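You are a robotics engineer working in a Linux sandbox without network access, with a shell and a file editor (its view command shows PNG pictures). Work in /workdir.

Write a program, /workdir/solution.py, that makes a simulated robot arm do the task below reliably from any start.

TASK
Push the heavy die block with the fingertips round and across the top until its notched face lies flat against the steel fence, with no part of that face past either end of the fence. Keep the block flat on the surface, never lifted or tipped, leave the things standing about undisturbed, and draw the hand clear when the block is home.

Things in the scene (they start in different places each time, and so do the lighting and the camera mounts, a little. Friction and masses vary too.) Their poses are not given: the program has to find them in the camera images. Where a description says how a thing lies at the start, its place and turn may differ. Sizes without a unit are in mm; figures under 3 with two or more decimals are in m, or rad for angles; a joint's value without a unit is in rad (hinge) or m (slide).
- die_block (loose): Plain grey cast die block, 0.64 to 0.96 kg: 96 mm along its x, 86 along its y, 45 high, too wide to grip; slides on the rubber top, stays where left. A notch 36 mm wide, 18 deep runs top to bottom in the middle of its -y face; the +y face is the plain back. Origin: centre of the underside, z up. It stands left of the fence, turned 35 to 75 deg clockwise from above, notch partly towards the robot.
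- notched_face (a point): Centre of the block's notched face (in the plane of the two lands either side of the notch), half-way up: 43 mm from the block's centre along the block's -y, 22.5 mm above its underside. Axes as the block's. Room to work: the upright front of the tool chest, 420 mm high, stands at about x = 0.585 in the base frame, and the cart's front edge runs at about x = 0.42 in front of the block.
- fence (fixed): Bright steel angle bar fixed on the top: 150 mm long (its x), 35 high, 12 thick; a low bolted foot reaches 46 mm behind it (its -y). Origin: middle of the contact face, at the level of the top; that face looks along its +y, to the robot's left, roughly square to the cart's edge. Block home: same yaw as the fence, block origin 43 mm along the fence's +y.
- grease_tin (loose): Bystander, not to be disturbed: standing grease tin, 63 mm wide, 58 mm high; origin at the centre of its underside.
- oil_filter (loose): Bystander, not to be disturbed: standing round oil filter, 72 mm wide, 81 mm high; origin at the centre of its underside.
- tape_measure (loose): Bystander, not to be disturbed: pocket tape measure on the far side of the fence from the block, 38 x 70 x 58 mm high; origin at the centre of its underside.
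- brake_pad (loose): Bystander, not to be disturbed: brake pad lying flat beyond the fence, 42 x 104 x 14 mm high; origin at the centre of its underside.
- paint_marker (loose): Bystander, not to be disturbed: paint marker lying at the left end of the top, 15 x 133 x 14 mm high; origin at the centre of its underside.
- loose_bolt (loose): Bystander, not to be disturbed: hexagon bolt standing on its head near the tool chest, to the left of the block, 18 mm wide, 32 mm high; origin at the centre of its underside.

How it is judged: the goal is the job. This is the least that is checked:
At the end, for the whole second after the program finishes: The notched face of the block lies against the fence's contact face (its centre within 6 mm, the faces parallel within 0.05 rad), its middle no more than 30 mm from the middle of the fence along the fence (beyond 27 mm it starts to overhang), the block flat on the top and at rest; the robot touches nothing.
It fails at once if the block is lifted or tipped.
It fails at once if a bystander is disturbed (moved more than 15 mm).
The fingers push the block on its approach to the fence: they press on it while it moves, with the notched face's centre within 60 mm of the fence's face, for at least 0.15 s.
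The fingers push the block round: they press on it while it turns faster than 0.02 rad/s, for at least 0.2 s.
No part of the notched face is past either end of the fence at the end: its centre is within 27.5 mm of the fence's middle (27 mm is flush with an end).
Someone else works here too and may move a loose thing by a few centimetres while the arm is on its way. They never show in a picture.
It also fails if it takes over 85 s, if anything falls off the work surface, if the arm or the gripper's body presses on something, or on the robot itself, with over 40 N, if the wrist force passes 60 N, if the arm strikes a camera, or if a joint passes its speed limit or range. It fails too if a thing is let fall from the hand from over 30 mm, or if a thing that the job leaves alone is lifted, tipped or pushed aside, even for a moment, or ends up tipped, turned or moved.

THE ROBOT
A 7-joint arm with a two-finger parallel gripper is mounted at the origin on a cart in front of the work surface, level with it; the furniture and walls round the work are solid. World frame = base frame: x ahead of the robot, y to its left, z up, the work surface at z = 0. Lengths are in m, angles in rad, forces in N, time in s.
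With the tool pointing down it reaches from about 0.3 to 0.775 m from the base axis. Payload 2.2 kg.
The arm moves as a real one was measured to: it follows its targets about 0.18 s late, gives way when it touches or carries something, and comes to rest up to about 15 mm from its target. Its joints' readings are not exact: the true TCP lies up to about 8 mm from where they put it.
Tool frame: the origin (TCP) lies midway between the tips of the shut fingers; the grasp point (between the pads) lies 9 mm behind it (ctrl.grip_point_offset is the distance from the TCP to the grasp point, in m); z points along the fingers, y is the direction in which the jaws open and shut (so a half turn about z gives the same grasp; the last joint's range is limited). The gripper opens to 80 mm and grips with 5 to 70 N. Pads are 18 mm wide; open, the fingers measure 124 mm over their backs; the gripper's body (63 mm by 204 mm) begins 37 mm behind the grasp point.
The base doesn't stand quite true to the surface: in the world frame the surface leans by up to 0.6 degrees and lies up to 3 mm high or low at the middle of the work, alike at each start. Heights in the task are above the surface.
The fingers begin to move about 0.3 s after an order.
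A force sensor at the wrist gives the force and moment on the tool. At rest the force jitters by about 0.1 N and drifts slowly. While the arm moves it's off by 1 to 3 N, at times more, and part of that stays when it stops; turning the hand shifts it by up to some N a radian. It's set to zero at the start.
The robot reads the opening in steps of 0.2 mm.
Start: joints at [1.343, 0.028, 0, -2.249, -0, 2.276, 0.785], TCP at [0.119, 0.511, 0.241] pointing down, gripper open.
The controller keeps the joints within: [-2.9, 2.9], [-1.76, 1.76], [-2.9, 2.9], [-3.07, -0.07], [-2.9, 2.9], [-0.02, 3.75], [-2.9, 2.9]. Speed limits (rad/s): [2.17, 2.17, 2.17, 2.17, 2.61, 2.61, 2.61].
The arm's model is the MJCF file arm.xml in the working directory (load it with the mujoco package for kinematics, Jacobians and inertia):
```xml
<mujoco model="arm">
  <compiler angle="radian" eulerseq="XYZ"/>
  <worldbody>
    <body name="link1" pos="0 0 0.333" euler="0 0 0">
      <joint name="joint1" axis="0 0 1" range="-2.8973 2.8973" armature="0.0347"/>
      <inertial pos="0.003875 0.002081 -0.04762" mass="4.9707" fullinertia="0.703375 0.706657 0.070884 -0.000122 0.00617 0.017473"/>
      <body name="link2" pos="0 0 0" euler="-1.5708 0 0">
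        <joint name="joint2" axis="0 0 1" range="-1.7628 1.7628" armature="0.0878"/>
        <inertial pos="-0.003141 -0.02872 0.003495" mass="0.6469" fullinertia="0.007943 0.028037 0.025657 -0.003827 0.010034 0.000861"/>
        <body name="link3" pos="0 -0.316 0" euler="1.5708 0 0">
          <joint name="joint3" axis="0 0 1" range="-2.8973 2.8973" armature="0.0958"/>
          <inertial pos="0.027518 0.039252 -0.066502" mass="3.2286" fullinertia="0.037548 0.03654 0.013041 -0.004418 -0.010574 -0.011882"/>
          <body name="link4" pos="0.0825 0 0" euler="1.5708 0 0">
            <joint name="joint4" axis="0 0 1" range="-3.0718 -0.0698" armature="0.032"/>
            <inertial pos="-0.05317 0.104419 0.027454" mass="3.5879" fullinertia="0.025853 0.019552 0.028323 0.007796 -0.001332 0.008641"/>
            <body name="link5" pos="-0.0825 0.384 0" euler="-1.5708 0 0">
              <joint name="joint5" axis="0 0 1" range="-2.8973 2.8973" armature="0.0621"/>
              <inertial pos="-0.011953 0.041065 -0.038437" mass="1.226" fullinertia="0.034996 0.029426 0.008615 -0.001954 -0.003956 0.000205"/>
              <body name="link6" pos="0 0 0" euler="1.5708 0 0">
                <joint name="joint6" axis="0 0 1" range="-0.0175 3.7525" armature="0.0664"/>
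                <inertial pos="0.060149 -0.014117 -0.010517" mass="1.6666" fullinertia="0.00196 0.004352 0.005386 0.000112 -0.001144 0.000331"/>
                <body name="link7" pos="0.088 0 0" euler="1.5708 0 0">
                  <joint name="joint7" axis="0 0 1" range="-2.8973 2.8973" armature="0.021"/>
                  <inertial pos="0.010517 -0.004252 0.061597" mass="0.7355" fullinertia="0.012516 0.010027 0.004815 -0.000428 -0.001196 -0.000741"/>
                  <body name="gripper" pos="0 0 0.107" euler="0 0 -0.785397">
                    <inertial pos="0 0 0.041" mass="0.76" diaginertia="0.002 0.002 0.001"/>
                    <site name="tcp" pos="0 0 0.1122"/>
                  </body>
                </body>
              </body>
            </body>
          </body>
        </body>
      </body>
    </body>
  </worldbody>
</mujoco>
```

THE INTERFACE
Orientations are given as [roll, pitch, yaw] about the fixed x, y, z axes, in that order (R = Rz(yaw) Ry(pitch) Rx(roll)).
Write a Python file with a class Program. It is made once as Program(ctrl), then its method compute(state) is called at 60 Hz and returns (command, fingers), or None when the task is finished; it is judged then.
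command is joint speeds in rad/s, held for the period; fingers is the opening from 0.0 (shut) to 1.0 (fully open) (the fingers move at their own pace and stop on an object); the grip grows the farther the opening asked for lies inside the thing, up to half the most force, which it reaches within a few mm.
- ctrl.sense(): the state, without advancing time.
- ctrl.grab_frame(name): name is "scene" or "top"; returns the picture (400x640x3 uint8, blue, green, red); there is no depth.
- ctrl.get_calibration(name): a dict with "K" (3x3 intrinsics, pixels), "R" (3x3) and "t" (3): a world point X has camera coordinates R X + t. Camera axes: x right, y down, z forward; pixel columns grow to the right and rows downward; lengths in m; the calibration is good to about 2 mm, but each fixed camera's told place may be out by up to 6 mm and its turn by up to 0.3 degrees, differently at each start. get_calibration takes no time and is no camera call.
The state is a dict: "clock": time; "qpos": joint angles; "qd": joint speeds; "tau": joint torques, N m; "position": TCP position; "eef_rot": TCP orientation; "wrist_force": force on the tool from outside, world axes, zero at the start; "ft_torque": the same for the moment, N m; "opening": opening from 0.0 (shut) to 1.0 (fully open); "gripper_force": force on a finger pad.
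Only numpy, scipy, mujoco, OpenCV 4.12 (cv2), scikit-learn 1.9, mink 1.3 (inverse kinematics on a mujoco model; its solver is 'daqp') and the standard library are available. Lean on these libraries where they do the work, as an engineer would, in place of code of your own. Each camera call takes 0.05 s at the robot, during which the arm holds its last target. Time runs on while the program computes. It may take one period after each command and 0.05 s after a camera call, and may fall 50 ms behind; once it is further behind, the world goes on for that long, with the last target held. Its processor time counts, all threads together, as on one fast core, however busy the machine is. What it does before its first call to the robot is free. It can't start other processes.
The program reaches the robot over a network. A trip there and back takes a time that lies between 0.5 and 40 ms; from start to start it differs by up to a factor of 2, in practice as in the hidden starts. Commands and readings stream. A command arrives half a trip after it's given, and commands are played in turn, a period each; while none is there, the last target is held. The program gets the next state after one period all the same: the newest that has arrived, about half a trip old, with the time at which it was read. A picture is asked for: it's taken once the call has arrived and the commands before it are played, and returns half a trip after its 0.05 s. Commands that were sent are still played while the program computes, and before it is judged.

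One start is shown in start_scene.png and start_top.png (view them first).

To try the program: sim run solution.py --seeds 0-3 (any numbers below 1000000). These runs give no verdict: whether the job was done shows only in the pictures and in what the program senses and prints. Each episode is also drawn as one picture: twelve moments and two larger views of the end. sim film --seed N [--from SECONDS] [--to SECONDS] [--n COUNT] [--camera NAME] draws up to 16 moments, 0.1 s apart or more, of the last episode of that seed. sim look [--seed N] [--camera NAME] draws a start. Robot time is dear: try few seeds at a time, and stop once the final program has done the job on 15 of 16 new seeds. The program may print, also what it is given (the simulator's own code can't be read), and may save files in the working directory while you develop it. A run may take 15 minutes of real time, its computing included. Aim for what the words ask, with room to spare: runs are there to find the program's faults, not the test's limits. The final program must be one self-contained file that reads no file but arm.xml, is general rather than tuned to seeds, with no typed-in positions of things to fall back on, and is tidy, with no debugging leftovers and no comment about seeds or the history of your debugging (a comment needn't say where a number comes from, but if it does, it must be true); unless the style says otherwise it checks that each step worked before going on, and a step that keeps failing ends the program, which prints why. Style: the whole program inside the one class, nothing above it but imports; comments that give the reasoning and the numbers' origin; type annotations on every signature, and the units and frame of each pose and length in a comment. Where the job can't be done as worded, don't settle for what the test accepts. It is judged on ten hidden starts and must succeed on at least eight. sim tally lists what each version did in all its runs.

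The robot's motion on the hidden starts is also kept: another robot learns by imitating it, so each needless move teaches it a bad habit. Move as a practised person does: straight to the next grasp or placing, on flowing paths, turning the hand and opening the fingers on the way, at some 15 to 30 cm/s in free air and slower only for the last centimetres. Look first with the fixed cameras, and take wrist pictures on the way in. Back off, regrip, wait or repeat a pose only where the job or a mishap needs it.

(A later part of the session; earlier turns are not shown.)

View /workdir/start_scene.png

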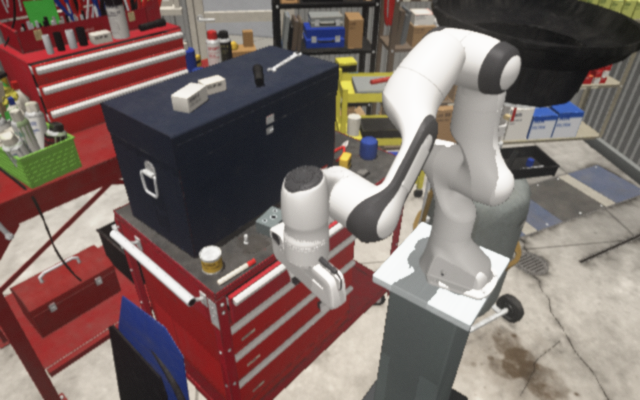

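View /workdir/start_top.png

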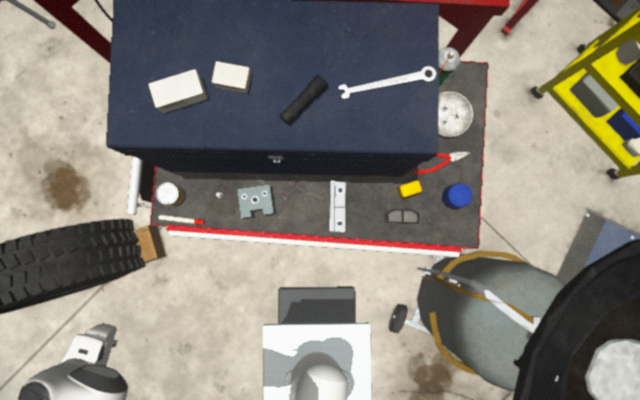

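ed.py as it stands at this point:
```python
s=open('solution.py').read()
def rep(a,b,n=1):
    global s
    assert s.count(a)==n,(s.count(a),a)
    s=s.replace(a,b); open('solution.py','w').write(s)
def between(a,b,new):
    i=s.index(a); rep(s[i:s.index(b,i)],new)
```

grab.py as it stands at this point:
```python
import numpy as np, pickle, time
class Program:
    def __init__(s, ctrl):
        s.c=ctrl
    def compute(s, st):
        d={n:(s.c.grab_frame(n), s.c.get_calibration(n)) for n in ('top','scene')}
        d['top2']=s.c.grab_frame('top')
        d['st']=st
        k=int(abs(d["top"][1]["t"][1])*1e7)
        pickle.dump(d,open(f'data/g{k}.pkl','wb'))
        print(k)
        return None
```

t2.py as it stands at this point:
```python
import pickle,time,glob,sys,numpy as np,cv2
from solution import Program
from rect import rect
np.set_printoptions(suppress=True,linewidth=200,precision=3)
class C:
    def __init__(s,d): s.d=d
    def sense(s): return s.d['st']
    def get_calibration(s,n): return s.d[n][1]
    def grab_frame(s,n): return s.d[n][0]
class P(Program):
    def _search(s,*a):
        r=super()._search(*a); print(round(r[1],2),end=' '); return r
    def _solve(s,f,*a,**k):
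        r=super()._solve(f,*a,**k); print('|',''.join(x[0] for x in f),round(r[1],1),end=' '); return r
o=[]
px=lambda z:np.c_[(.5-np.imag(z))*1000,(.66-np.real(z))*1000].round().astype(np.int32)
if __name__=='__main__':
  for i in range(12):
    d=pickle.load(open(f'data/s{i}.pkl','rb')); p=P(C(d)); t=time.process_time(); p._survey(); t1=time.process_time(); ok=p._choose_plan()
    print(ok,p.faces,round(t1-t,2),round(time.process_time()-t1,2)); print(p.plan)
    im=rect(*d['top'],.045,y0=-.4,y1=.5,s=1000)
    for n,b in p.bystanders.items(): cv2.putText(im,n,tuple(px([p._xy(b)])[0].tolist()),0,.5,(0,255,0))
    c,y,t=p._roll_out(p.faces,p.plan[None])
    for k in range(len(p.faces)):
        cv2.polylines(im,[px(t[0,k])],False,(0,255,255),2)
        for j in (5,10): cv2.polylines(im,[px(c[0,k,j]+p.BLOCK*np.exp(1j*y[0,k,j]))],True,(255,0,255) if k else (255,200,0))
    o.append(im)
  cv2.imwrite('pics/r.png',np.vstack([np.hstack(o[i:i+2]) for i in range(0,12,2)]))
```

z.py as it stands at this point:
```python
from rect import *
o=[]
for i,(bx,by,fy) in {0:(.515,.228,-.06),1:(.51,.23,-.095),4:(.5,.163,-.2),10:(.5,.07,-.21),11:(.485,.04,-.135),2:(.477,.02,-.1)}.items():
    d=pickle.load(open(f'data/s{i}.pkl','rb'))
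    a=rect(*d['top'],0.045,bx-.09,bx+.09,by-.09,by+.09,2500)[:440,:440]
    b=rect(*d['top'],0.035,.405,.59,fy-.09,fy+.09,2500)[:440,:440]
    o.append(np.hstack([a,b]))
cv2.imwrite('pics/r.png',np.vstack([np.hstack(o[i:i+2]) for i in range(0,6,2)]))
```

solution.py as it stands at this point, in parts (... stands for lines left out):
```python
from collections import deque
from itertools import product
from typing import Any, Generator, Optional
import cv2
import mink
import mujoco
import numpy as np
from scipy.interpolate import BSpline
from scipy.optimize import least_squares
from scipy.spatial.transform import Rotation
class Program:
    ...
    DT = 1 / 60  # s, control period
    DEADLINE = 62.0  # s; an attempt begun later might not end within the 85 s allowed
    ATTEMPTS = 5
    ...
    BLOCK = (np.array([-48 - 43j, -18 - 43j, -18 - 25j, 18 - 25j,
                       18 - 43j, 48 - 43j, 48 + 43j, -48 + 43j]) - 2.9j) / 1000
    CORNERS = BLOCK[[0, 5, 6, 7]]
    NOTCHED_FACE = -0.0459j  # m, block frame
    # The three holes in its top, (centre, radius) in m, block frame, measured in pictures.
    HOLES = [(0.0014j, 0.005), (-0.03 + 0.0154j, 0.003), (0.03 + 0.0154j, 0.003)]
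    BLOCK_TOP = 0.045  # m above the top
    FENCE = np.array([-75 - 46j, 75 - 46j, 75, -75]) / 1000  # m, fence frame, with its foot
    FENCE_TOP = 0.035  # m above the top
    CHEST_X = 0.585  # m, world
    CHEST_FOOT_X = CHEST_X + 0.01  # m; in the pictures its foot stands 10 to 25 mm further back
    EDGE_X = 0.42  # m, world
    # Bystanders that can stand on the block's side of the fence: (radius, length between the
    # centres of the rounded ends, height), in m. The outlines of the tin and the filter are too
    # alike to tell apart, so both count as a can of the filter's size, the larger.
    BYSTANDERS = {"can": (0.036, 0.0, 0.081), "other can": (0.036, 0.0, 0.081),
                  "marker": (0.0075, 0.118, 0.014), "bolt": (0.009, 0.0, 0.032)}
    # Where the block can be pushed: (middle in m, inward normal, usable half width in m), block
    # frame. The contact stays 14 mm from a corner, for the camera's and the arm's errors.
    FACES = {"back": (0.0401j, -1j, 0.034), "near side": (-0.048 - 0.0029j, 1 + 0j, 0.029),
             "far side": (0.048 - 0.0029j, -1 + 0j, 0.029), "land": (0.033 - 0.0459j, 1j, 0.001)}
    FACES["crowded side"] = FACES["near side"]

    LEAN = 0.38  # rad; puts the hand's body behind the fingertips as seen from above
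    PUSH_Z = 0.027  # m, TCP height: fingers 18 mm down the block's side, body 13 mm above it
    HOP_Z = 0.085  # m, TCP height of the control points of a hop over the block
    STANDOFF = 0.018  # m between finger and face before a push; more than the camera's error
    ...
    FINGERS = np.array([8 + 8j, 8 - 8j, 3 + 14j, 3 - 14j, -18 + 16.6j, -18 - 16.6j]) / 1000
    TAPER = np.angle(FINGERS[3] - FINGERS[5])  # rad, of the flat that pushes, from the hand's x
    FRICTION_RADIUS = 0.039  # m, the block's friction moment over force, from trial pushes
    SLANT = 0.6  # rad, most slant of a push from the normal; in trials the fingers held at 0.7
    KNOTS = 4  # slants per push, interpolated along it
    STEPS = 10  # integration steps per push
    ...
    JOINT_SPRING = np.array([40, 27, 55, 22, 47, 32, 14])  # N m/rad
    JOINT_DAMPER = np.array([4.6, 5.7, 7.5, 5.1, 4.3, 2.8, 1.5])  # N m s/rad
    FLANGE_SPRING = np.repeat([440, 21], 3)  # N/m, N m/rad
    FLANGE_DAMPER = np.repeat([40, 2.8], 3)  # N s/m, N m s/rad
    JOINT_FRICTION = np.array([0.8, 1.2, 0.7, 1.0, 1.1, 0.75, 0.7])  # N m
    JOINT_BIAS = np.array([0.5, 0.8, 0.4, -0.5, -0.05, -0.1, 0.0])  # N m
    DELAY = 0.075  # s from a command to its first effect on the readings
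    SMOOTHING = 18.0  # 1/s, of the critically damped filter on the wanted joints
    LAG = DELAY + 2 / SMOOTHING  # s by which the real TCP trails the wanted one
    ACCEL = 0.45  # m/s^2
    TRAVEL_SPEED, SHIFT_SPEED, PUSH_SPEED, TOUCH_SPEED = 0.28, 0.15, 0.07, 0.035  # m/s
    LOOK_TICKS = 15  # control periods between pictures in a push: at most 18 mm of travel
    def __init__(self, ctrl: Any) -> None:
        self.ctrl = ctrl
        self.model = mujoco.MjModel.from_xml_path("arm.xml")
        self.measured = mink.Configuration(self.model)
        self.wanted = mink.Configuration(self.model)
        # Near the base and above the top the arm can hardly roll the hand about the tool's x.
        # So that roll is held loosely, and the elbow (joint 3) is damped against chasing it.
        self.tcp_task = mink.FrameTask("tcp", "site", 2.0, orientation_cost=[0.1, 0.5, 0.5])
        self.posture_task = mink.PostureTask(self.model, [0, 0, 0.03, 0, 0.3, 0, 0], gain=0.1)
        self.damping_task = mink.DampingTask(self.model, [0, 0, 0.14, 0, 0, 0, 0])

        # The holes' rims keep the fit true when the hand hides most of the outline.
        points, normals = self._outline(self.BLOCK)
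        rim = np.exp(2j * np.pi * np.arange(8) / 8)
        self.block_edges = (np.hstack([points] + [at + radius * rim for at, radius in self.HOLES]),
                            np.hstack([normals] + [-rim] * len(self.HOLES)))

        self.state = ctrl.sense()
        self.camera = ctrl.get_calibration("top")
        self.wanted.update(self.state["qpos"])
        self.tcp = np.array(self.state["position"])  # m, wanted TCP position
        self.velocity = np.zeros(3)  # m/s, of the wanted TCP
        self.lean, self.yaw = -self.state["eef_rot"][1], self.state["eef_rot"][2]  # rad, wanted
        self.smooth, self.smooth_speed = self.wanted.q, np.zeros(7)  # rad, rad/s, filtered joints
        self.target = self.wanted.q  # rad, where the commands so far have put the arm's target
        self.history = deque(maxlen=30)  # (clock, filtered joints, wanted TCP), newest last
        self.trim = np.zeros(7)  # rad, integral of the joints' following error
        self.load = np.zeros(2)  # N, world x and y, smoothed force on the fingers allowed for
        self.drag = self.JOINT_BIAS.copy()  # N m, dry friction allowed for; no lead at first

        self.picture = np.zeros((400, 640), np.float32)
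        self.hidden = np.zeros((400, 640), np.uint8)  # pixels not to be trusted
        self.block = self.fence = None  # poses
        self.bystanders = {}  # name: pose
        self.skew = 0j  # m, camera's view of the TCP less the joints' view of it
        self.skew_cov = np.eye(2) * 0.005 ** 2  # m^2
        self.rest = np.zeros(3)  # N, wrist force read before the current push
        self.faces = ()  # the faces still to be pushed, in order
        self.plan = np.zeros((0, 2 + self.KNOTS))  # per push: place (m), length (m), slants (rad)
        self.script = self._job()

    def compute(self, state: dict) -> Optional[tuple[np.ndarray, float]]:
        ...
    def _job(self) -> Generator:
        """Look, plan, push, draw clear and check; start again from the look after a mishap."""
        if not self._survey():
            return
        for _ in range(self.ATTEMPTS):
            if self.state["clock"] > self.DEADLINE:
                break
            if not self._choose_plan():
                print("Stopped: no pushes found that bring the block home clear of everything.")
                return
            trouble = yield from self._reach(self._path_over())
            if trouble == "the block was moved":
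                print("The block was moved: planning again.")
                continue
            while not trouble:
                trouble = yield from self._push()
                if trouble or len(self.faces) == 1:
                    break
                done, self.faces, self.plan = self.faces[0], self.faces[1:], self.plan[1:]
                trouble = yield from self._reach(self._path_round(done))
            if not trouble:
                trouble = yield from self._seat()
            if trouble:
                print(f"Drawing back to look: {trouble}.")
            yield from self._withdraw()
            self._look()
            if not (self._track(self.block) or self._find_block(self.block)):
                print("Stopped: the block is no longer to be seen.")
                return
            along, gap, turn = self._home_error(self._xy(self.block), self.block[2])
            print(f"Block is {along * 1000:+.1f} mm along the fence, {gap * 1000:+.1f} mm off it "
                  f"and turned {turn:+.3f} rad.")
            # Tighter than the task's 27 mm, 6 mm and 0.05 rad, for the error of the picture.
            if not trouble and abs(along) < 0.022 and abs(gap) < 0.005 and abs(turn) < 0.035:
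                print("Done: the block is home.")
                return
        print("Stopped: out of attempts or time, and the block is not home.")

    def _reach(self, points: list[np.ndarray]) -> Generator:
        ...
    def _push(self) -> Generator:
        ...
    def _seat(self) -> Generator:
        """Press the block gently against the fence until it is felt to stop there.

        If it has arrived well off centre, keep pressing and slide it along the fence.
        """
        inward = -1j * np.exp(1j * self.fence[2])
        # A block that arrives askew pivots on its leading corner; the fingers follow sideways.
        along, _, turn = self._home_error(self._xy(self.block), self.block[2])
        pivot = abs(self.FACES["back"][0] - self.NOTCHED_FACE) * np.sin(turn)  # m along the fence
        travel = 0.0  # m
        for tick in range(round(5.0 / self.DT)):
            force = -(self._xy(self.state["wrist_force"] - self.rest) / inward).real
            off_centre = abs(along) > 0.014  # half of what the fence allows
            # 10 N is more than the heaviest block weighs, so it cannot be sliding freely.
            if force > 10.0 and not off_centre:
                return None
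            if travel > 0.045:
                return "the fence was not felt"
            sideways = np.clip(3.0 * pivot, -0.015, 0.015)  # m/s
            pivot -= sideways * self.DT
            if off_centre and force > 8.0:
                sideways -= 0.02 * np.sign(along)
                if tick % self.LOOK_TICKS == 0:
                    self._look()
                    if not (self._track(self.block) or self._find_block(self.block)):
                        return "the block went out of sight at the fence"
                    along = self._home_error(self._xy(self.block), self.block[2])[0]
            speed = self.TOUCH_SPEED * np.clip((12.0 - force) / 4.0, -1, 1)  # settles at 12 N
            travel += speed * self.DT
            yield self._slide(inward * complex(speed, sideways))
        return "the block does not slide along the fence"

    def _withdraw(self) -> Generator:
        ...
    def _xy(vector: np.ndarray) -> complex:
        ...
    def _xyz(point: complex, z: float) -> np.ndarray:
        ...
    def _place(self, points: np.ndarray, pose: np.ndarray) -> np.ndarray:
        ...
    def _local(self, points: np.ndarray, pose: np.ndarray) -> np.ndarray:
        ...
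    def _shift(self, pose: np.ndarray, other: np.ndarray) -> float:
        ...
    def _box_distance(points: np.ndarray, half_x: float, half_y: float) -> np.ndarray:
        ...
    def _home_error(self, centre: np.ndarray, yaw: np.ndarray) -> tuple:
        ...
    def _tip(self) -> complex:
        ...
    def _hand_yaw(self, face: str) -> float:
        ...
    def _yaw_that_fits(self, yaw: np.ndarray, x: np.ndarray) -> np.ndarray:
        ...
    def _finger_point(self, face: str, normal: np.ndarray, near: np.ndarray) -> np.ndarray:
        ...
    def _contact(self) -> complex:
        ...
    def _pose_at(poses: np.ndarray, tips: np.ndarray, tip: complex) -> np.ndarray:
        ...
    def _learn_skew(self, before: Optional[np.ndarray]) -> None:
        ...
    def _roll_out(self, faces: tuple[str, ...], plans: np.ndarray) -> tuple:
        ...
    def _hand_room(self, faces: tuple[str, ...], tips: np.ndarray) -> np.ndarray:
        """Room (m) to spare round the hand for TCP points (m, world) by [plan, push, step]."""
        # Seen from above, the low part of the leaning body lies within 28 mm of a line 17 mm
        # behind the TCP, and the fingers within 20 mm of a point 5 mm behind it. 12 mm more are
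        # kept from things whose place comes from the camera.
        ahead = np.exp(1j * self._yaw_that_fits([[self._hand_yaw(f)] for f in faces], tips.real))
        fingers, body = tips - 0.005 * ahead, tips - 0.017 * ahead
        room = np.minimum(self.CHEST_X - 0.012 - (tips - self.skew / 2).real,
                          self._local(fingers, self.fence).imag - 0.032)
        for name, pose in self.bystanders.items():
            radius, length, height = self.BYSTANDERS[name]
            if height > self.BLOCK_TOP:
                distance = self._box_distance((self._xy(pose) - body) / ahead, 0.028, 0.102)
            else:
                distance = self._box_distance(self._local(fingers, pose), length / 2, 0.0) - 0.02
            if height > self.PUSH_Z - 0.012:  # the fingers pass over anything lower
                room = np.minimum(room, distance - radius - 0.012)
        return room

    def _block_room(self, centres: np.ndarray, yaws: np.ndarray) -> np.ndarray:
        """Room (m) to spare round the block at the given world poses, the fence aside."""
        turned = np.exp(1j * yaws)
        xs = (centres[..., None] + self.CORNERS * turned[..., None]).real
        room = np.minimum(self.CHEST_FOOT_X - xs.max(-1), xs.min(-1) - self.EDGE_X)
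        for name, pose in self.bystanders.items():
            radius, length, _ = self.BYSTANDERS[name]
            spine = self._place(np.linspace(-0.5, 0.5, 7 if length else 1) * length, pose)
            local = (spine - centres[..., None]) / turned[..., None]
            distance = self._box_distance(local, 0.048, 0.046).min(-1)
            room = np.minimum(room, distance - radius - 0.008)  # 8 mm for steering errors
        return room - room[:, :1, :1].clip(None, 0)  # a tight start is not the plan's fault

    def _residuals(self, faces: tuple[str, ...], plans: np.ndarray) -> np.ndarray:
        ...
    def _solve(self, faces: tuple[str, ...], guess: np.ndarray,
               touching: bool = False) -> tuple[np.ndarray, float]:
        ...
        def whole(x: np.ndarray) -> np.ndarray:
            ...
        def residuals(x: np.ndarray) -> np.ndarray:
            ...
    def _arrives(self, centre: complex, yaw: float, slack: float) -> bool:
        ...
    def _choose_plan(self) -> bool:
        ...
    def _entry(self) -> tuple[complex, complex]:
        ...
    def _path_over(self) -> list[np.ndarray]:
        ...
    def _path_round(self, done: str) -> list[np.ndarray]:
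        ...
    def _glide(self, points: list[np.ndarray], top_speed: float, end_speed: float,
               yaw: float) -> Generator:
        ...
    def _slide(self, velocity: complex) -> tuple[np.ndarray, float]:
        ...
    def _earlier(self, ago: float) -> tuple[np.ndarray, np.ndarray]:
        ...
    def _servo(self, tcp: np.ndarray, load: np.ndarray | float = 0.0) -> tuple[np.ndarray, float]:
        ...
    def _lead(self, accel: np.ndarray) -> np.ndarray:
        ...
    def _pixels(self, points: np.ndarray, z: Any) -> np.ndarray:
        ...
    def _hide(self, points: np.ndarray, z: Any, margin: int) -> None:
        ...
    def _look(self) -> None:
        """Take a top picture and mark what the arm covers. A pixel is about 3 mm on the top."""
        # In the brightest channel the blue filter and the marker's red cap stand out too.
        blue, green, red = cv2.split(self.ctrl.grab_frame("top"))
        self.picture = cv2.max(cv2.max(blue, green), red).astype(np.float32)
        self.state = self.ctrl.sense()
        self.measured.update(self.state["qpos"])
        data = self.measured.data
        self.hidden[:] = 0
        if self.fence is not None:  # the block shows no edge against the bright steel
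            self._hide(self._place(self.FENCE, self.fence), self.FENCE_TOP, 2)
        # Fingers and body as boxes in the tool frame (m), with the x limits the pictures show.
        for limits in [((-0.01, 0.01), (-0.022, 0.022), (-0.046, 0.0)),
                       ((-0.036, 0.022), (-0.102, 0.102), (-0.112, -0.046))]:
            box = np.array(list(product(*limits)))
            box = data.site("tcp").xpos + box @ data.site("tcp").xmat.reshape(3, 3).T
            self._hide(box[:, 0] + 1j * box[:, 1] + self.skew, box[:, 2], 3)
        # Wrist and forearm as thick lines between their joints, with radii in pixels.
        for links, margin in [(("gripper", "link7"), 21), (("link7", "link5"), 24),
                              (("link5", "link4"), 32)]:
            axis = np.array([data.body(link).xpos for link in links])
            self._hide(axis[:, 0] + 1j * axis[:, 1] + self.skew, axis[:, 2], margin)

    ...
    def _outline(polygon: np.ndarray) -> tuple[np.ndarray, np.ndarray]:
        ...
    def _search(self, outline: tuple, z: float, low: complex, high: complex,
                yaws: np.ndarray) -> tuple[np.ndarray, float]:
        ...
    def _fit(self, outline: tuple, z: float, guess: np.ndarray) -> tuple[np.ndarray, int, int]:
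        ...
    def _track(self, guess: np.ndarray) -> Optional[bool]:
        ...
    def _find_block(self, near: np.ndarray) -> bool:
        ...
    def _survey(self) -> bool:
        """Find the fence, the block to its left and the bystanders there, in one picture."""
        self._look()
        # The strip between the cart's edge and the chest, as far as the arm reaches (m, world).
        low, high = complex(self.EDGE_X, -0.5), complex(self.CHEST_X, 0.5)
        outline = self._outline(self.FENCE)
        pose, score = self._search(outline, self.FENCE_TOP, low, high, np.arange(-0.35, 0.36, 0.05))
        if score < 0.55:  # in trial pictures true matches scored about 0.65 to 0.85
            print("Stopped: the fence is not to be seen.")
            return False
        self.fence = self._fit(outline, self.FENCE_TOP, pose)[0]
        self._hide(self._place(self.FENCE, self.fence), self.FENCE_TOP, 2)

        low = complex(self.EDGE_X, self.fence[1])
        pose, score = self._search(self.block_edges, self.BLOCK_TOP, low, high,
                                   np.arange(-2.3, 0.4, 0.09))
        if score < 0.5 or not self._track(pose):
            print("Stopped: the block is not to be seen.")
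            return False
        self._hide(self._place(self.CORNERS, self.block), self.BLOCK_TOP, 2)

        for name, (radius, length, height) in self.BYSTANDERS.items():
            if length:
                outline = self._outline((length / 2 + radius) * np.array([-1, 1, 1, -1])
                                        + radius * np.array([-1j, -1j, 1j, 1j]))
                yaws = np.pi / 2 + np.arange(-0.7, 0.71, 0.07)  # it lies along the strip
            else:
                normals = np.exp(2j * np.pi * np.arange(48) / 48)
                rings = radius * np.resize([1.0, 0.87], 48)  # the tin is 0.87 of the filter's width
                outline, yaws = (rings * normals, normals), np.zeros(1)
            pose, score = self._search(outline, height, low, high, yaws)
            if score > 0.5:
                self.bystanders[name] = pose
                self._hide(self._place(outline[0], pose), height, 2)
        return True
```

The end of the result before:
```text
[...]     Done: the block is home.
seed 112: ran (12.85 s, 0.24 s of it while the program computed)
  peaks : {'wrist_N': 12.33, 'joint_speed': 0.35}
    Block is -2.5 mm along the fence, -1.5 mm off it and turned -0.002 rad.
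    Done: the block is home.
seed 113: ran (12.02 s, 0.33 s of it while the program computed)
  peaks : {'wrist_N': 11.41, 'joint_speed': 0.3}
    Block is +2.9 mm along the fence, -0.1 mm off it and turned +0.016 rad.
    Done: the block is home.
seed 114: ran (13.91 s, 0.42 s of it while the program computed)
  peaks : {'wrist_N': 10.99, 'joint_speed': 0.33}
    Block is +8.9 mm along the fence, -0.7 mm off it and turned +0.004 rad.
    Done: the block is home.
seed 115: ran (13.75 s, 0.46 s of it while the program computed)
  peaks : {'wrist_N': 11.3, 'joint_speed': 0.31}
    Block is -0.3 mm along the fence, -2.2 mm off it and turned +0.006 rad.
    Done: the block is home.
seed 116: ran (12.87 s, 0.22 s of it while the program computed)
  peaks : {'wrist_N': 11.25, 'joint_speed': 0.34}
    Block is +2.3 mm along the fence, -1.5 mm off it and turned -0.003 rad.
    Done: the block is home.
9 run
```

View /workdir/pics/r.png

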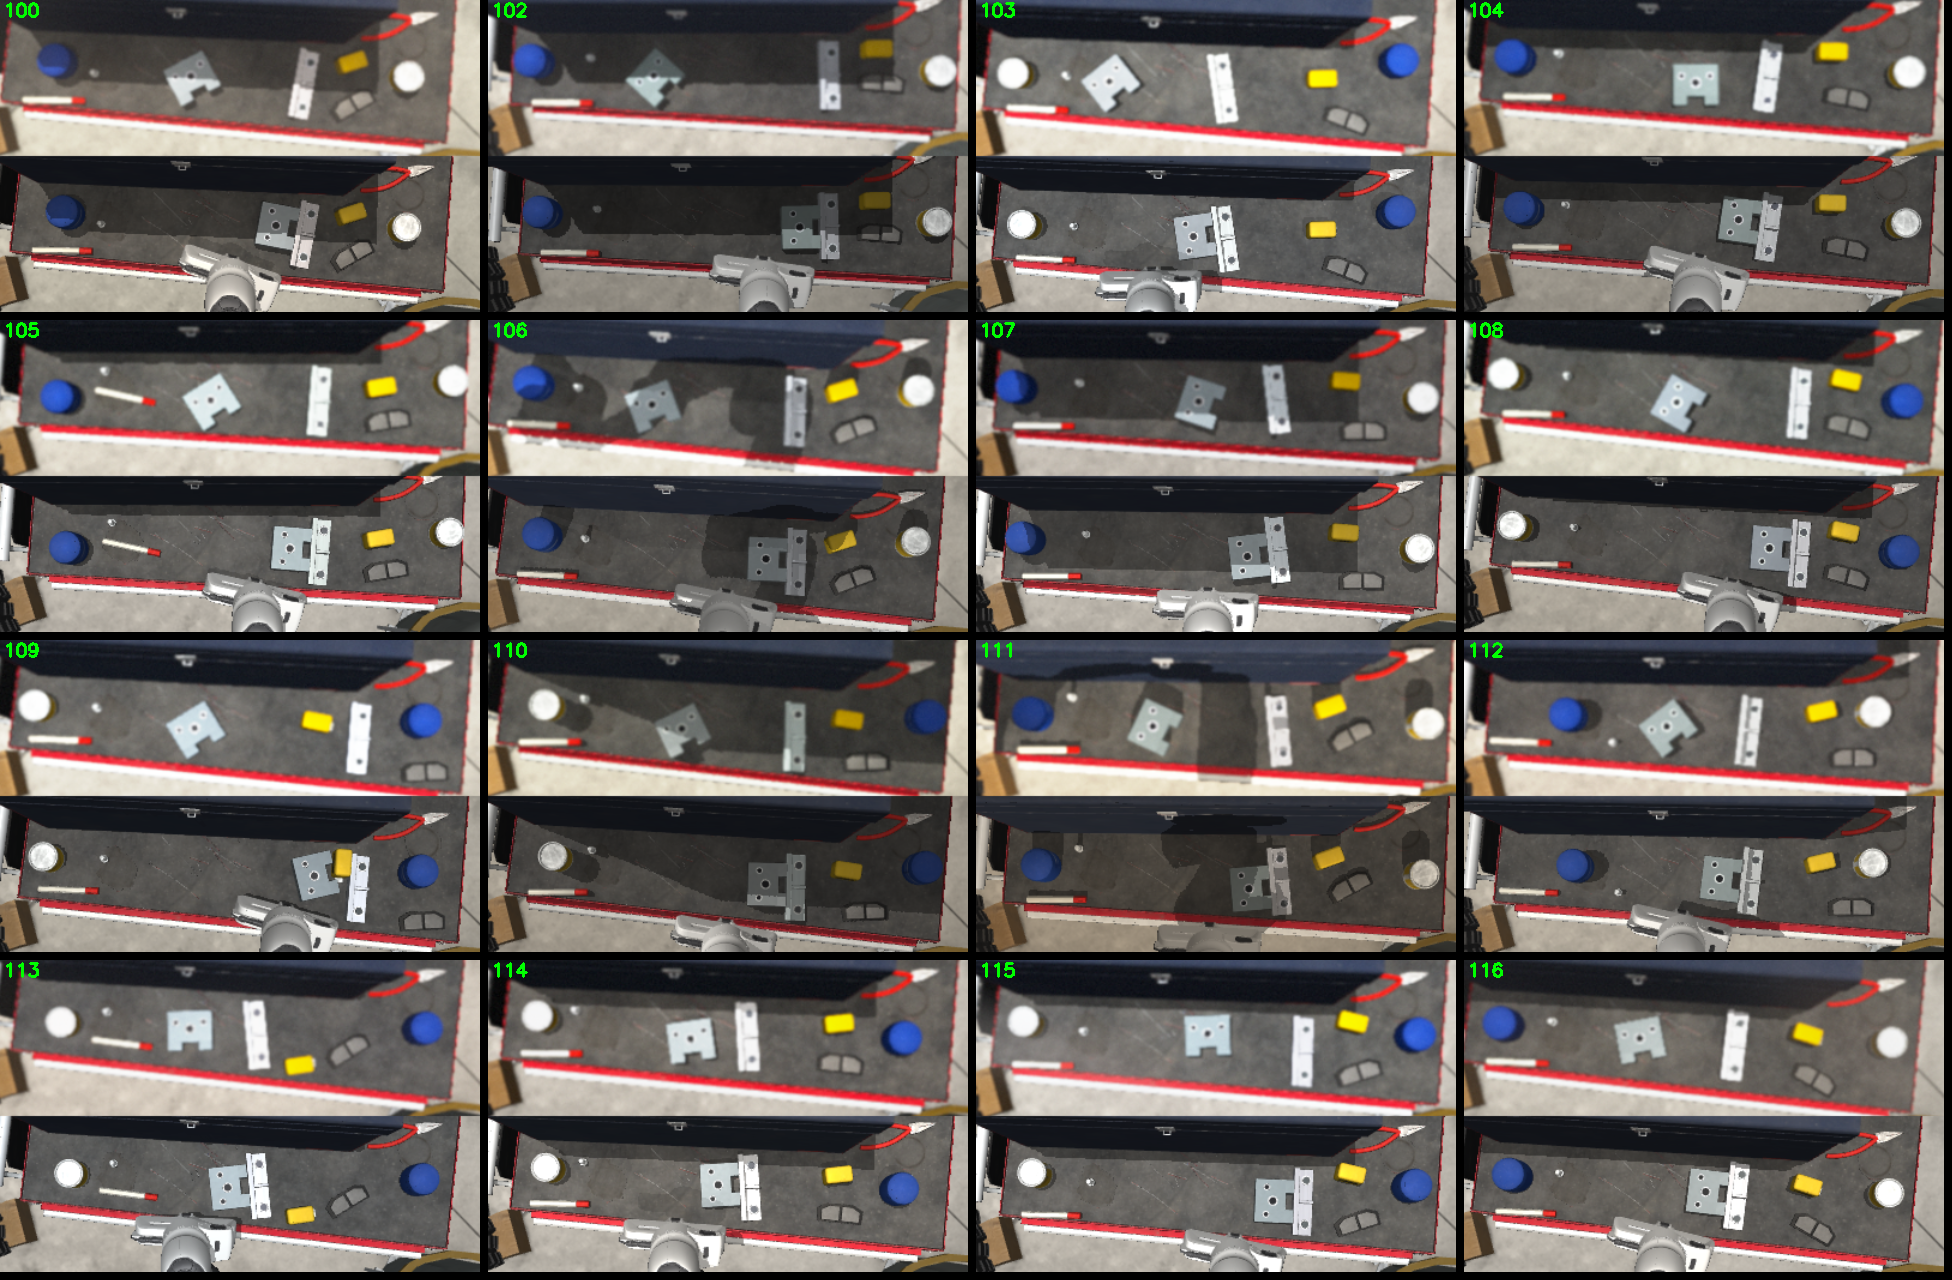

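```bash
cd /workdir; cp solution.py v_b.py; python - <<'E'
from ed import *
rep("    # Bystanders that can stand on the block's side of the fence: (radius","    # Bystanders to look for on the block's side of the fence: (radius")
rep('''                  "marker": (0.0075''','''                  "tape measure": (0.019, 0.032, 0.058), "brake pad": (0.021, 0.062, 0.014),
                  "marker": (0.0075''')
rep("yaws = np.pi / 2 + np.arange(-0.7, 0.71, 0.07)  # it lies along the strip","yaws = np.arange(0.0, np.pi, 0.011 / (length + radius))  # ends move about 6 mm")
rep("/ ahead, 0.028, 0.102)\n","/ ahead, 0.028, 0.102)\n                distance -= length / 2\n")
rep('''        if not self._survey():
            return
''','''        if not self._survey():
            return
        homes = self._place(np.linspace(-1, 1, 5) * self.CENTRED - self.NOTCHED_FACE, self.fence)
        for name in self.bystanders:
            if self._clearance(name, homes, np.full(5, self.fence[2])).max() < 0.003:
                print(f"Stopped: the {name} stands where the block must go and may not be moved.")
                return
''')
rep("abs(along) > 0.014  # half of what the fence allows","abs(along) > self.CENTRED")
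rep("    CHEST_X = 0.585","    CENTRED = 0.014  # m from the fence's middle to be content with: half of what is allowed\n    CHEST_X = 0.585")
between("    def _block_room(","        return room - room[:, :1",'''    def _clearance(self, name: str, centres: np.ndarray, yaws: np.ndarray) -> np.ndarray:
        """Distance (m) between a bystander and the block at each of the given world poses."""
        radius, length, _ = self.BYSTANDERS[name]
        spine = self._place(np.linspace(-0.5, 0.5, 7 if length else 1) * length,
                            self.bystanders[name])
        local = (spine - centres[..., None]) * np.exp(-1j * yaws)[..., None]
        return self._box_distance(local, 0.048, 0.046).min(-1) - radius

    def _block_room(self, centres: np.ndarray, yaws: np.ndarray) -> np.ndarray:
        """Room (m) to spare round the block at the given world poses, the fence aside."""
        xs = (centres[..., None] + self.CORNERS * np.exp(1j * yaws)[..., None]).real
        room = np.minimum(self.CHEST_FOOT_X - xs.max(-1), xs.min(-1) - self.EDGE_X)
        for name in self.bystanders:  # 8 mm are kept for steering errors
            room = np.minimum(room, self._clearance(name, centres, yaws) - 0.008)
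''')
E
sim run grab.py --seeds 106-113 >/dev/null; cat > t5.py <<'E'
from t2 import *
for f in sorted(glob.glob('data/s*.pkl'))+glob.glob('data/g*.pkl'):
    p=P(C(pickle.load(open(f,'rb')))); p._choose_plan=lambda:False; t=time.process_time()
    import io,contextlib; o=io.StringIO()
    with contextlib.redirect_stdout(o): p.compute(p.state)
    print(o.getvalue().strip().replace('Stopped: no pushes found that bring the block home clear of everything.',''),list(p.bystanders),round(time.process_time()-t,2))
E
OMP_NUM_THREADS=1 python t5.py; awk 'length>100' solution.py
```

```text
0.81 0.79 0.78 0.38 0.5 0.41 0.72 0.75  ['can', 'tape measure', 'marker', 'bolt'] 0.29
0.82 0.76 0.79 0.39 0.55 0.42 0.76 0.71  ['can', 'tape measure', 'marker', 'bolt'] 0.33
0.81 0.77 0.66 0.35 0.6 0.44 0.56 0.77  ['can', 'tape measure', 'marker', 'bolt'] 0.45
0.84 0.75 0.75 0.4 0.52 0.44 0.83 0.77  ['can', 'tape measure', 'marker', 'bolt'] 0.35
0.82 0.78 0.72 0.38 0.57 0.49 0.72 0.79  ['can', 'tape measure', 'marker', 'bolt'] 0.34
0.83 0.7 0.73 0.38 0.51 0.45 0.64 0.76  ['can', 'tape measure', 'marker', 'bolt'] 0.36
0.79 0.75 0.75 0.37 0.52 0.42 0.72 0.51  ['can', 'tape measure', 'marker', 'bolt'] 0.45
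0.8 0.73 0.75 0.36 0.49 0.45 0.76 0.69  ['can', 'marker', 'bolt'] 0.35
0.81 0.78 0.79 0.42 0.57 0.43 0.7 0.74  ['can', 'tape measure', 'marker', 'bolt'] 0.35
0.82 0.76 0.8 0.42 0.58 0.42 0.81 0.76  ['can', 'tape measure', 'marker', 'bolt'] 0.34
0.82 0.77 0.75 0.39 0.57 0.46 0.67 0.75  ['can', 'tape measure', 'marker', 'bolt'] 0.35
0.81 0.72 0.76 0.38 0.52 0.42 0.74 0.7  ['can', 'tape measure', 'marker', 'bolt'] 0.33
0.82 0.78 0.8 0.4 0.53 0.43 0.77 0.77  ['can', 'tape measure', 'marker', 'bolt'] 0.45
0.81 0.75 0.69 0.35 0.51 0.4 0.73 0.8  ['can', 'tape measure', 'marker', 'bolt'] 0.34
0.84 0.77 0.76 0.39 0.57 0.46 0.79 0.77  ['can', 'tape measure', 'marker', 'bolt'] 0.34
0.81 0.71 0.79 0.37 0.54 0.43 0.8 0.79  ['can', 'tape measure', 'marker', 'bolt'] 0.35
0.81 0.74 0.79 0.42 0.74 0.48 0.8 0.73 Stopped: the tape measure stands where the block must go and may not be moved. ['can', 'tape measure', 'marker', 'bolt'] 0.45
0.81 0.77 0.75 0.42 0.5 0.42 0.78 0.78  ['can', 'tape measure', 'marker', 'bolt'] 0.3
0.8 0.74 0.6 0.41 0.57 0.49 0.74 0.75  ['can', 'tape measure', 'marker', 'bolt'] 0.34
0.81 0.77 0.79 0.42 0.55 0.4 0.79 0.74  ['can', 'tape measure', 'marker', 'bolt'] 0.28
```

```bash
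cd /workdir; python - <<'E'
from ed import *
between('''                  "tape measure": (0.019''',"    # Where the block can be pushed",'''                  "marker": (0.0075, 0.118, 0.014), "bolt": (0.009, 0.0, 0.032),
                  "tape measure": (0.019, 0.032, 0.058), "brake pad": (0.021, 0.062, 0.014)}
''')
rep("        self.state = self.ctrl.sense()\n        self.measured","        self.yellow = blue < cv2.min(green, red) // 2\n        self.state = self.ctrl.sense()\n        self.measured")
rep("        self.hidden = np.zeros","        self.yellow = np.zeros((400, 640), bool)\n        self.hidden = np.zeros")
rep('''            if score > 0.5:
                self.bys''','''            # Shadows can mimic the tape measure's plain outline, but not its colour.
            column, row = self._pixels(self._xy(pose), height).astype(int)
            if score > 0.5 and (name != "tape measure" or self.yellow[row, column]):
                self.bys''')
E
cat >> t5.py <<'E'
    o=p._outline(.052*np.array([-1,1,1,-1])+.021*np.array([-1j,-1j,1j,1j])); print('    true pad',end=' '); print(p._search(o,.014,.40-.45j,complex(.48,p.fence[1]-.08),np.arange(0,3.14,.13))[0])
E
OMP_NUM_THREADS=1 python t5.py | paste - -
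```

```text
0.81 0.79 0.78 0.38 0.72 0.75 0.5 0.41  ['can', 'marker', 'bolt'] 0.27	    true pad 0.29 [ 0.413 -0.238  0.39 ]
0.82 0.76 0.79 0.39 0.76 0.71 0.55 0.38  ['can', 'marker', 'bolt'] 0.32	    true pad 0.29 [ 0.4   -0.288  0.39 ]
0.81 0.77 0.66 0.35 0.8 0.77 0.54 0.44  ['can', 'marker', 'bolt'] 0.44	    true pad 0.32 [ 0.468 -0.375  3.12 ]
0.84 0.75 0.75 0.4 0.83 0.77 0.52 0.47  ['can', 'marker', 'bolt'] 0.34	    true pad 0.27 [ 0.478 -0.275  0.39 ]
0.82 0.78 0.72 0.38 0.72 0.79 0.57 0.51  ['can', 'marker', 'bolt', 'brake pad'] 0.31	    true pad 0.31 [ 0.41  -0.318  0.   ]
0.83 0.7 0.73 0.38 0.64 0.76 0.51 0.4  ['can', 'marker', 'bolt'] 0.33	    true pad 0.32 [ 0.478 -0.433  0.52 ]
0.79 0.75 0.75 0.37 0.72 0.75 0.5 0.42  ['can', 'marker', 'bolt'] 0.43	    true pad 0.27 [ 0.47  -0.295  2.99 ]
0.8 0.73 0.75 0.36 0.76 0.69 0.49 0.42  ['can', 'marker', 'bolt'] 0.32	    true pad 0.28 [ 0.463 -0.295  3.12 ]
0.81 0.78 0.79 0.42 0.7 0.74 0.57 0.41  ['can', 'marker', 'bolt'] 0.33	    true pad 0.42 [ 0.473 -0.285  3.12 ]
0.82 0.76 0.8 0.42 0.81 0.76 0.58 0.42  ['can', 'marker', 'bolt'] 0.34	    true pad 0.31 [ 0.413 -0.32   0.   ]
0.82 0.77 0.75 0.39 0.67 0.75 0.57 0.47  ['can', 'marker', 'bolt'] 0.33	    true pad 0.31 [ 0.465 -0.25   0.13 ]
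0.81 0.72 0.76 0.38 0.74 0.7 0.52 0.42  ['can', 'marker', 'bolt'] 0.32	    true pad 0.31 [ 0.463 -0.31   2.99 ]
0.82 0.78 0.8 0.4 0.77 0.77 0.53 0.52  ['can', 'marker', 'bolt', 'brake pad'] 0.44	    true pad 0.33 [ 0.408 -0.328  2.86 ]
0.81 0.75 0.69 0.35 0.73 0.8 0.51 0.51  ['can', 'marker', 'bolt', 'brake pad'] 0.34	    true pad 0.25 [ 0.475 -0.238  2.99 ]
0.84 0.77 0.76 0.39 0.79 0.77 0.57 0.55  ['can', 'marker', 'bolt', 'brake pad'] 0.33	    true pad 0.34 [ 0.44  -0.273  1.56 ]
0.81 0.71 0.79 0.37 0.8 0.79 0.54 0.43  ['can', 'marker', 'bolt'] 0.33	    true pad 0.3 [ 0.41  -0.333  1.56 ]
0.81 0.74 0.79 0.42 0.8 0.73 0.74 0.48 Stopped: the tape measure stands where the block must go and may not be moved. ['can', 'marker', 'bolt', 'tape measure'] 0.43	    true pad 0.28 [ 0.4   -0.398  0.13 ]
0.81 0.77 0.75 0.42 0.8 0.78 0.5 0.41  ['can', 'marker', 'bolt'] 0.29	    true pad 0.28 [ 0.47 -0.29  3.12]
0.8 0.74 0.6 0.41 0.74 0.75 0.57 0.53  ['can', 'marker', 'bolt', 'brake pad'] 0.32	    true pad 0.32 [ 0.463 -0.285  2.08 ]
0.81 0.77 0.79 0.42 0.79 0.74 0.55 0.4  ['can', 'marker', 'bolt'] 0.27	    true pad 0.45 [ 0.445 -0.163  1.69 ]
```

```bash
cd /workdir; python - <<'E'
from ed import *
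rep(''', "brake pad": (0.021, 0.062, 0.014)}''',"}")
rep("of the filter's size, the larger.\n","of the filter's size, the larger. The brake\n    # pad has no bright outline to search for; the task puts it beyond the fence.\n")
E
OMP_NUM_THREADS=1 python t5.py | grep -c tape; awk 'length>100' solution.py; (sim run solution.py --seeds 109; sim run solution.py --seeds 200-207) | sed 's/(forces smoothed.*limit)//' | grep -v -e printed -e drawn
```

```text
1
seed 109: ran (1.78 s, 0.43 s of it while the program computed)
  peaks : {'wrist_N': 0.03, 'joint_speed': 0.0}
    Stopped: the tape measure stands where the block must go and may not be moved.
1 run
seed 200: ran (15.68 s, 0.48 s of it while the program computed)
  peaks : {'wrist_N': 13.19, 'joint_speed': 0.34}
    Block is +12.5 mm along the fence, -1.7 mm off it and turned +0.005 rad.
    Done: the block is home.
seed 201: ran (12.37 s, 0.34 s of it while the program computed)
  peaks : {'wrist_N': 10.62, 'joint_speed': 0.34}
    Block is +1.1 mm along the fence, -1.9 mm off it and turned -0.001 rad.
    Done: the block is home.
seed 202: ran (12.18 s, 0.44 s of it while the program computed)
  peaks : {'wrist_N': 12.04, 'joint_speed': 0.33}
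    Block is -2.2 mm along the fence, -1.1 mm off it and turned +0.004 rad.
    Done: the block is home.
seed 203: ran (16.72 s, 0.42 s of it while the program computed)
  peaks : {'wrist_N': 11.53, 'joint_speed': 0.45}; upsets: ['die_block was moved 23 mm at 2.2 s']
    The block was moved: planning again.
    Block is +0.7 mm along the fence, -2.2 mm off it and turned +0.004 rad.
    Done: the block is home.
seed 204: ran (13.27 s, 0.46 s of it while the program computed)
  peaks : {'wrist_N': 11.83, 'joint_speed': 0.34}
    Block is +0.0 mm along the fence, -2.1 mm off it and turned +0.005 rad.
    Done: the block is home.
seed 205: ran (13.6 s, 0.51 s of it while the program computed)
  peaks : {'wrist_N': 12.64, 'joint_speed': 0.32}; upsets: ['die_block was moved 21 mm at 2.6 s']
    The block was moved: planning again.
    Block is +3.9 mm along the fence, -1.8 mm off it and turned +0.006 rad.
    Done: the block is home.
seed 206: ran (15.23 s, 0.38 s of it while the program computed)
  peaks : {'wrist_N': 12.92, 'joint_speed': 0.32}; upsets: ['die_block was moved 22 mm at 2.3 s']
    The block was moved: planning again.
    Block is -0.2 mm along the fence, -2.4 mm off it and turned +0.003 rad.
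    Done: the block is home.
seed 207: ran (15.85 s, 0.43 s of it while the program computed)
  peaks : {'wrist_N': 12.75, 'joint_speed': 0.32}; upsets: ['die_block was moved 16 mm at 1.9 s']
    The block was moved: planning again.
    Block is +3.5 mm along the fence, -1.9 mm off it and turned -0.007 rad.
    Done: the block is home.
8 run
```

```bash
cd /workdir; sim run solution.py --seeds 208-215 | sed 's/(forces smoothed.*limit)//' | grep -v -e printed -e drawn; python - <<'E'
import cv2,glob,numpy as np,subprocess,re
o=[]
for s in range(200,216):
    f=glob.glob(f'pics/film_*_{s}.png')
    if not f: continue
    e=cv2.imread(f[-1])[675:,:600][160:290,100:500]
    p=re.search(r'/workdir\S+png',subprocess.run(['sim','look','--seed',str(s),'--camera','top'],capture_output=True,text=True).stdout)[0]
    a=cv2.imread(p); k=450/a.shape[0]; a=cv2.resize(a,None,fx=k,fy=k); c=a.shape[1]//2; a=a[160:290,c-200:c+200]
    im=cv2.resize(np.vstack([a,e]),None,fx=1.2,fy=1.2); cv2.putText(im,str(s),(3,16),0,.6,(0,255,0),2); o.append(cv2.copyMakeBorder(im,0,8,0,8,0))
while len(o)%4:o.append(o[0]*0)
cv2.imwrite('pics/r.png',np.vstack([np.hstack(o[i:i+4]) for i in range(0,len(o),4)]))
E
sim tally | tail -15
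```

View /workdir/pics/r.png

```text
seed 208: ran (13.26 s, 0.36 s of it while the program computed)
  peaks : {'wrist_N': 10.39, 'joint_speed': 0.34}
    Block is +3.7 mm along the fence, -2.1 mm off it and turned +0.010 rad.
    Done: the block is home.
seed 209: ran (11.18 s, 0.36 s of it while the program computed)
  peaks : {'wrist_N': 10.85, 'joint_speed': 0.34}
    Block is -4.4 mm along the fence, -1.0 mm off it and turned -0.005 rad.
    Done: the block is home.
seed 210: ran (16.26 s, 0.53 s of it while the program computed)
  peaks : {'wrist_N': 17.03, 'joint_speed': 0.38}; upsets: ['die_block was moved 23 mm at 2.5 s']
    The block was moved: planning again.
    Block is +0.0 mm along the fence, -2.0 mm off it and turned +0.002 rad.
    Done: the block is home.
seed 211: ran (12.42 s, 0.39 s of it while the program computed)
  peaks : {'wrist_N': 11.44, 'joint_speed': 0.36}; upsets: ['die_block was moved 22 mm at 2.4 s']
    The block was moved: planning again.
    Block is -1.9 mm along the fence, -1.8 mm off it and turned -0.004 rad.
    Done: the block is home.
seed 212: ran (11.99 s, 0.33 s of it while the program computed)
  peaks : {'wrist_N': 11.81, 'joint_speed': 0.36}
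    Block is -0.3 mm along the fence, -1.5 mm off it and turned +0.001 rad.
    Done: the block is home.
seed 213: ran (16.49 s, 0.47 s of it while the program computed)
  peaks : {'wrist_N': 11.45, 'joint_speed': 0.45}
    Block is +6.4 mm along the fence, -2.1 mm off it and turned +0.006 rad.
    Done: the block is home.
seed 214: ran (11.99 s, 0.33 s of it while the program computed)
  peaks : {'wrist_N': 12.34, 'joint_speed': 0.35}; upsets: ['die_block was moved 24 mm at 2.2 s']
    The block was moved: planning again.
    Block is -2.1 mm along the fence, -0.9 mm off it and turned +0.001 rad.
    Done: the block is home.
seed 215: ran (13.93 s, 0.52 s of it while the program computed)
  peaks : {'wrist_N': 11.31, 'joint_speed': 0.34}; upsets: ['die_block was moved 25 mm at 2.3 s']
    The block was moved: planning again.
    Block is +1.8 mm along the fence, -1.9 mm off it and turned -0.008 rad.
    Done: the block is home.
8 run
version 1, grab.py: 2 runs, on seeds 0-1; peak wrist force 0 N, highest fall 0 mm, largest shift of a thing to be left alone 0 mm
version 2, grab.py: 20 runs, on seeds 0-11,106-113; peak wrist force 0 N, highest fall 0 mm, largest shift of a thing to be left alone 0 mm
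version 3, exp1.py: 2 runs, on seeds 1-2; peak wrist force 38 N, highest fall 0 mm, largest shift of a thing to be left alone 45 mm
version 4, exp1.py: 2 runs, on seeds 1-2; peak wrist force 6 N, highest fall 0 mm, largest shift of a thing to be left alone 0 mm
version 5, dev.py: 3 runs, on seeds 0-2; peak wrist force 28 N, highest fall 0 mm, largest shift of a thing to be left alone 0 mm
version 6, dev.py: 4 runs, on seeds 0-3; peak wrist force 14 N, highest fall 0 mm, largest shift of a thing to be left alone 0 mm
version 7, dev.py: 4 runs, on seeds 0-3; peak wrist force 13 N, highest fall 0 mm, largest shift of a thing to be left alone 0 mm
version 8, biased.py: 3 runs, on seeds 3-5; peak wrist force 17 N, highest fall 0 mm, largest shift of a thing to be left alone 0 mm
version 9, solution.py: 16 runs, on seeds 100,102-116; peak wrist force 21 N, highest fall 7 mm, largest shift of a thing to be left alone 99 mm
version 10, solution.py as it stands: 17 runs, on seeds 109,200-215; peak wrist force 17 N, highest fall 0 mm, largest shift of a thing to be left alone 0 mm
```

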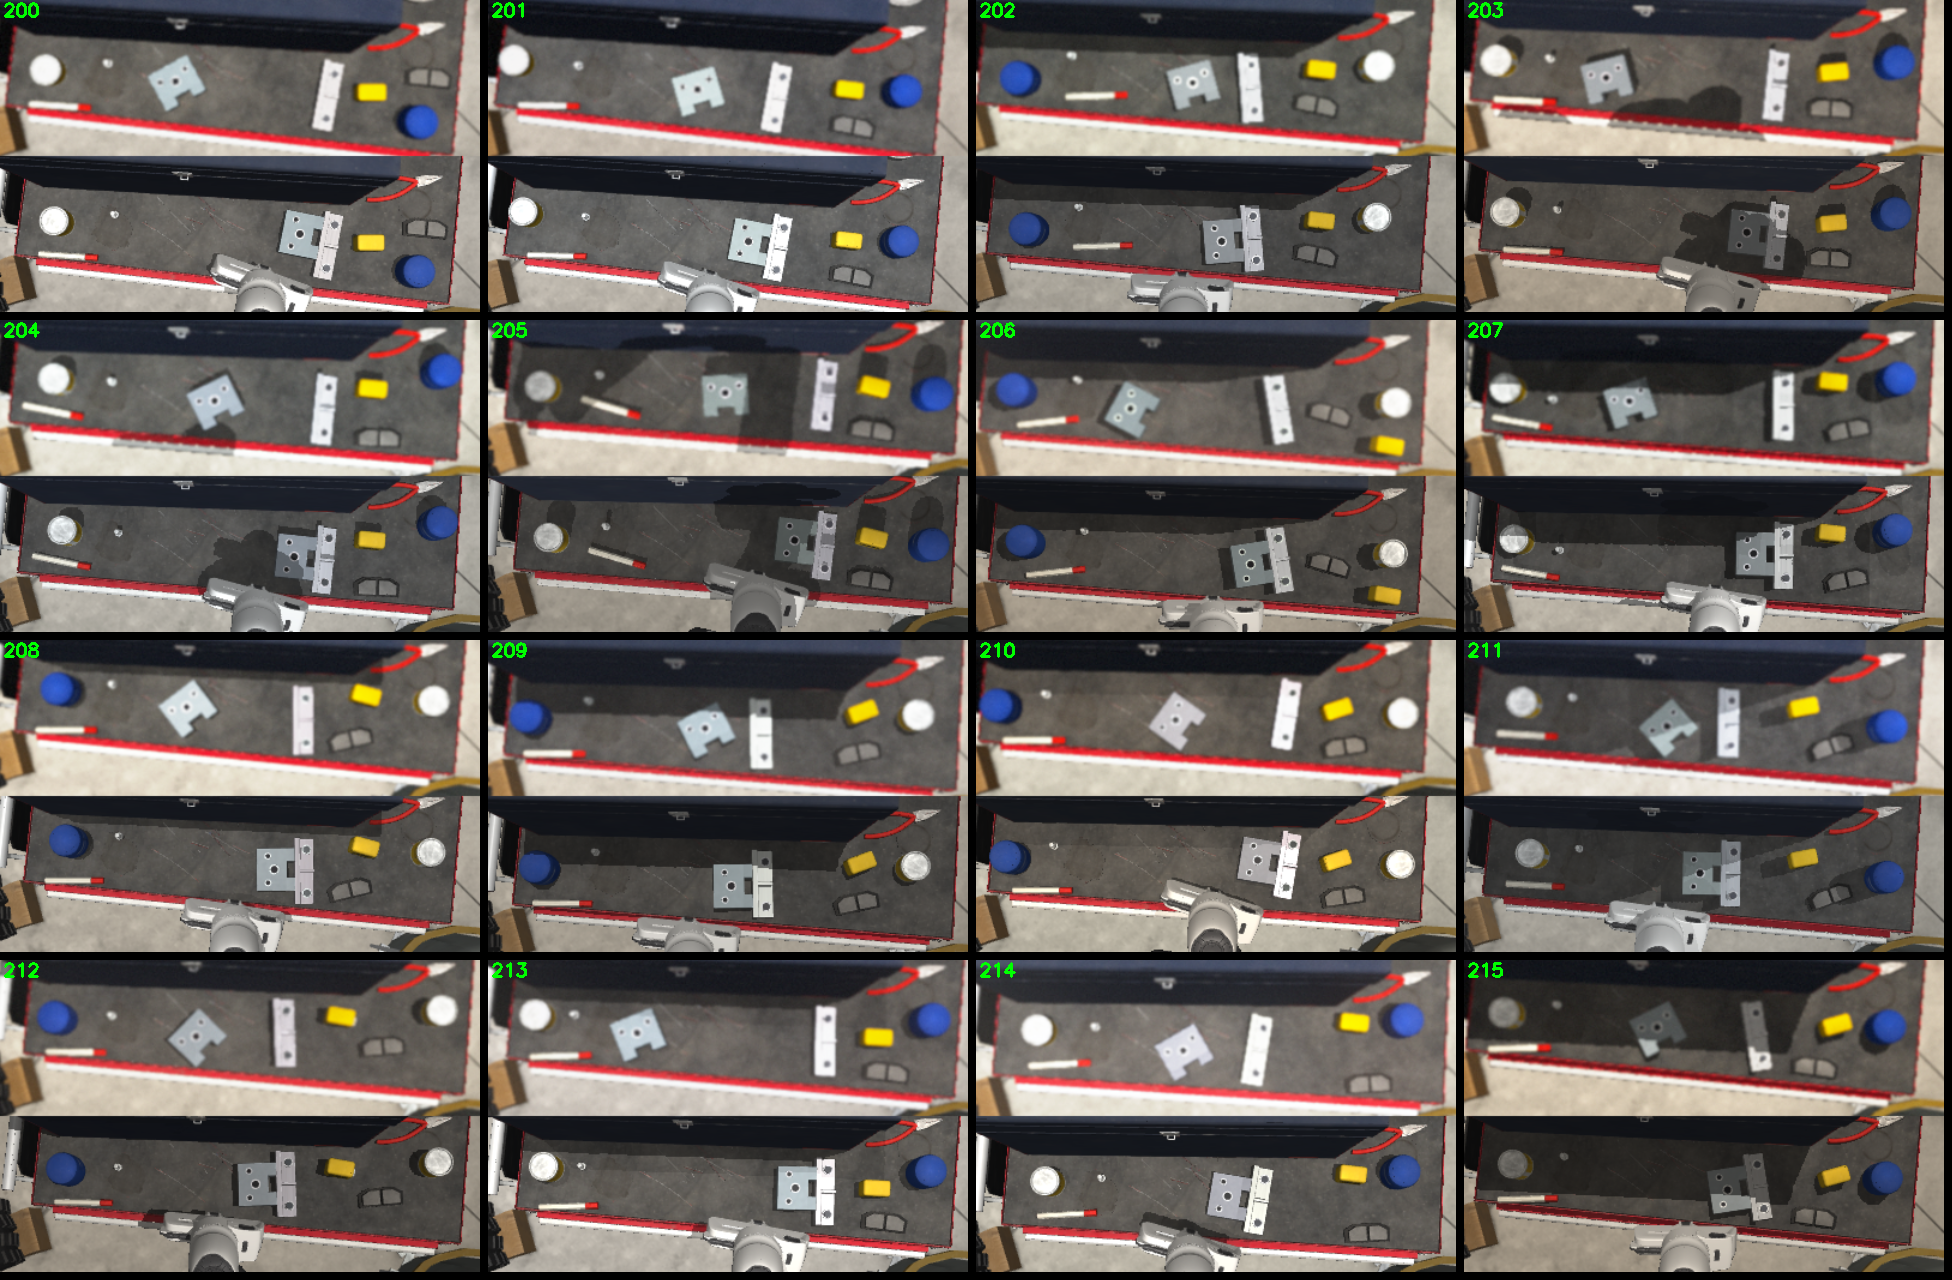

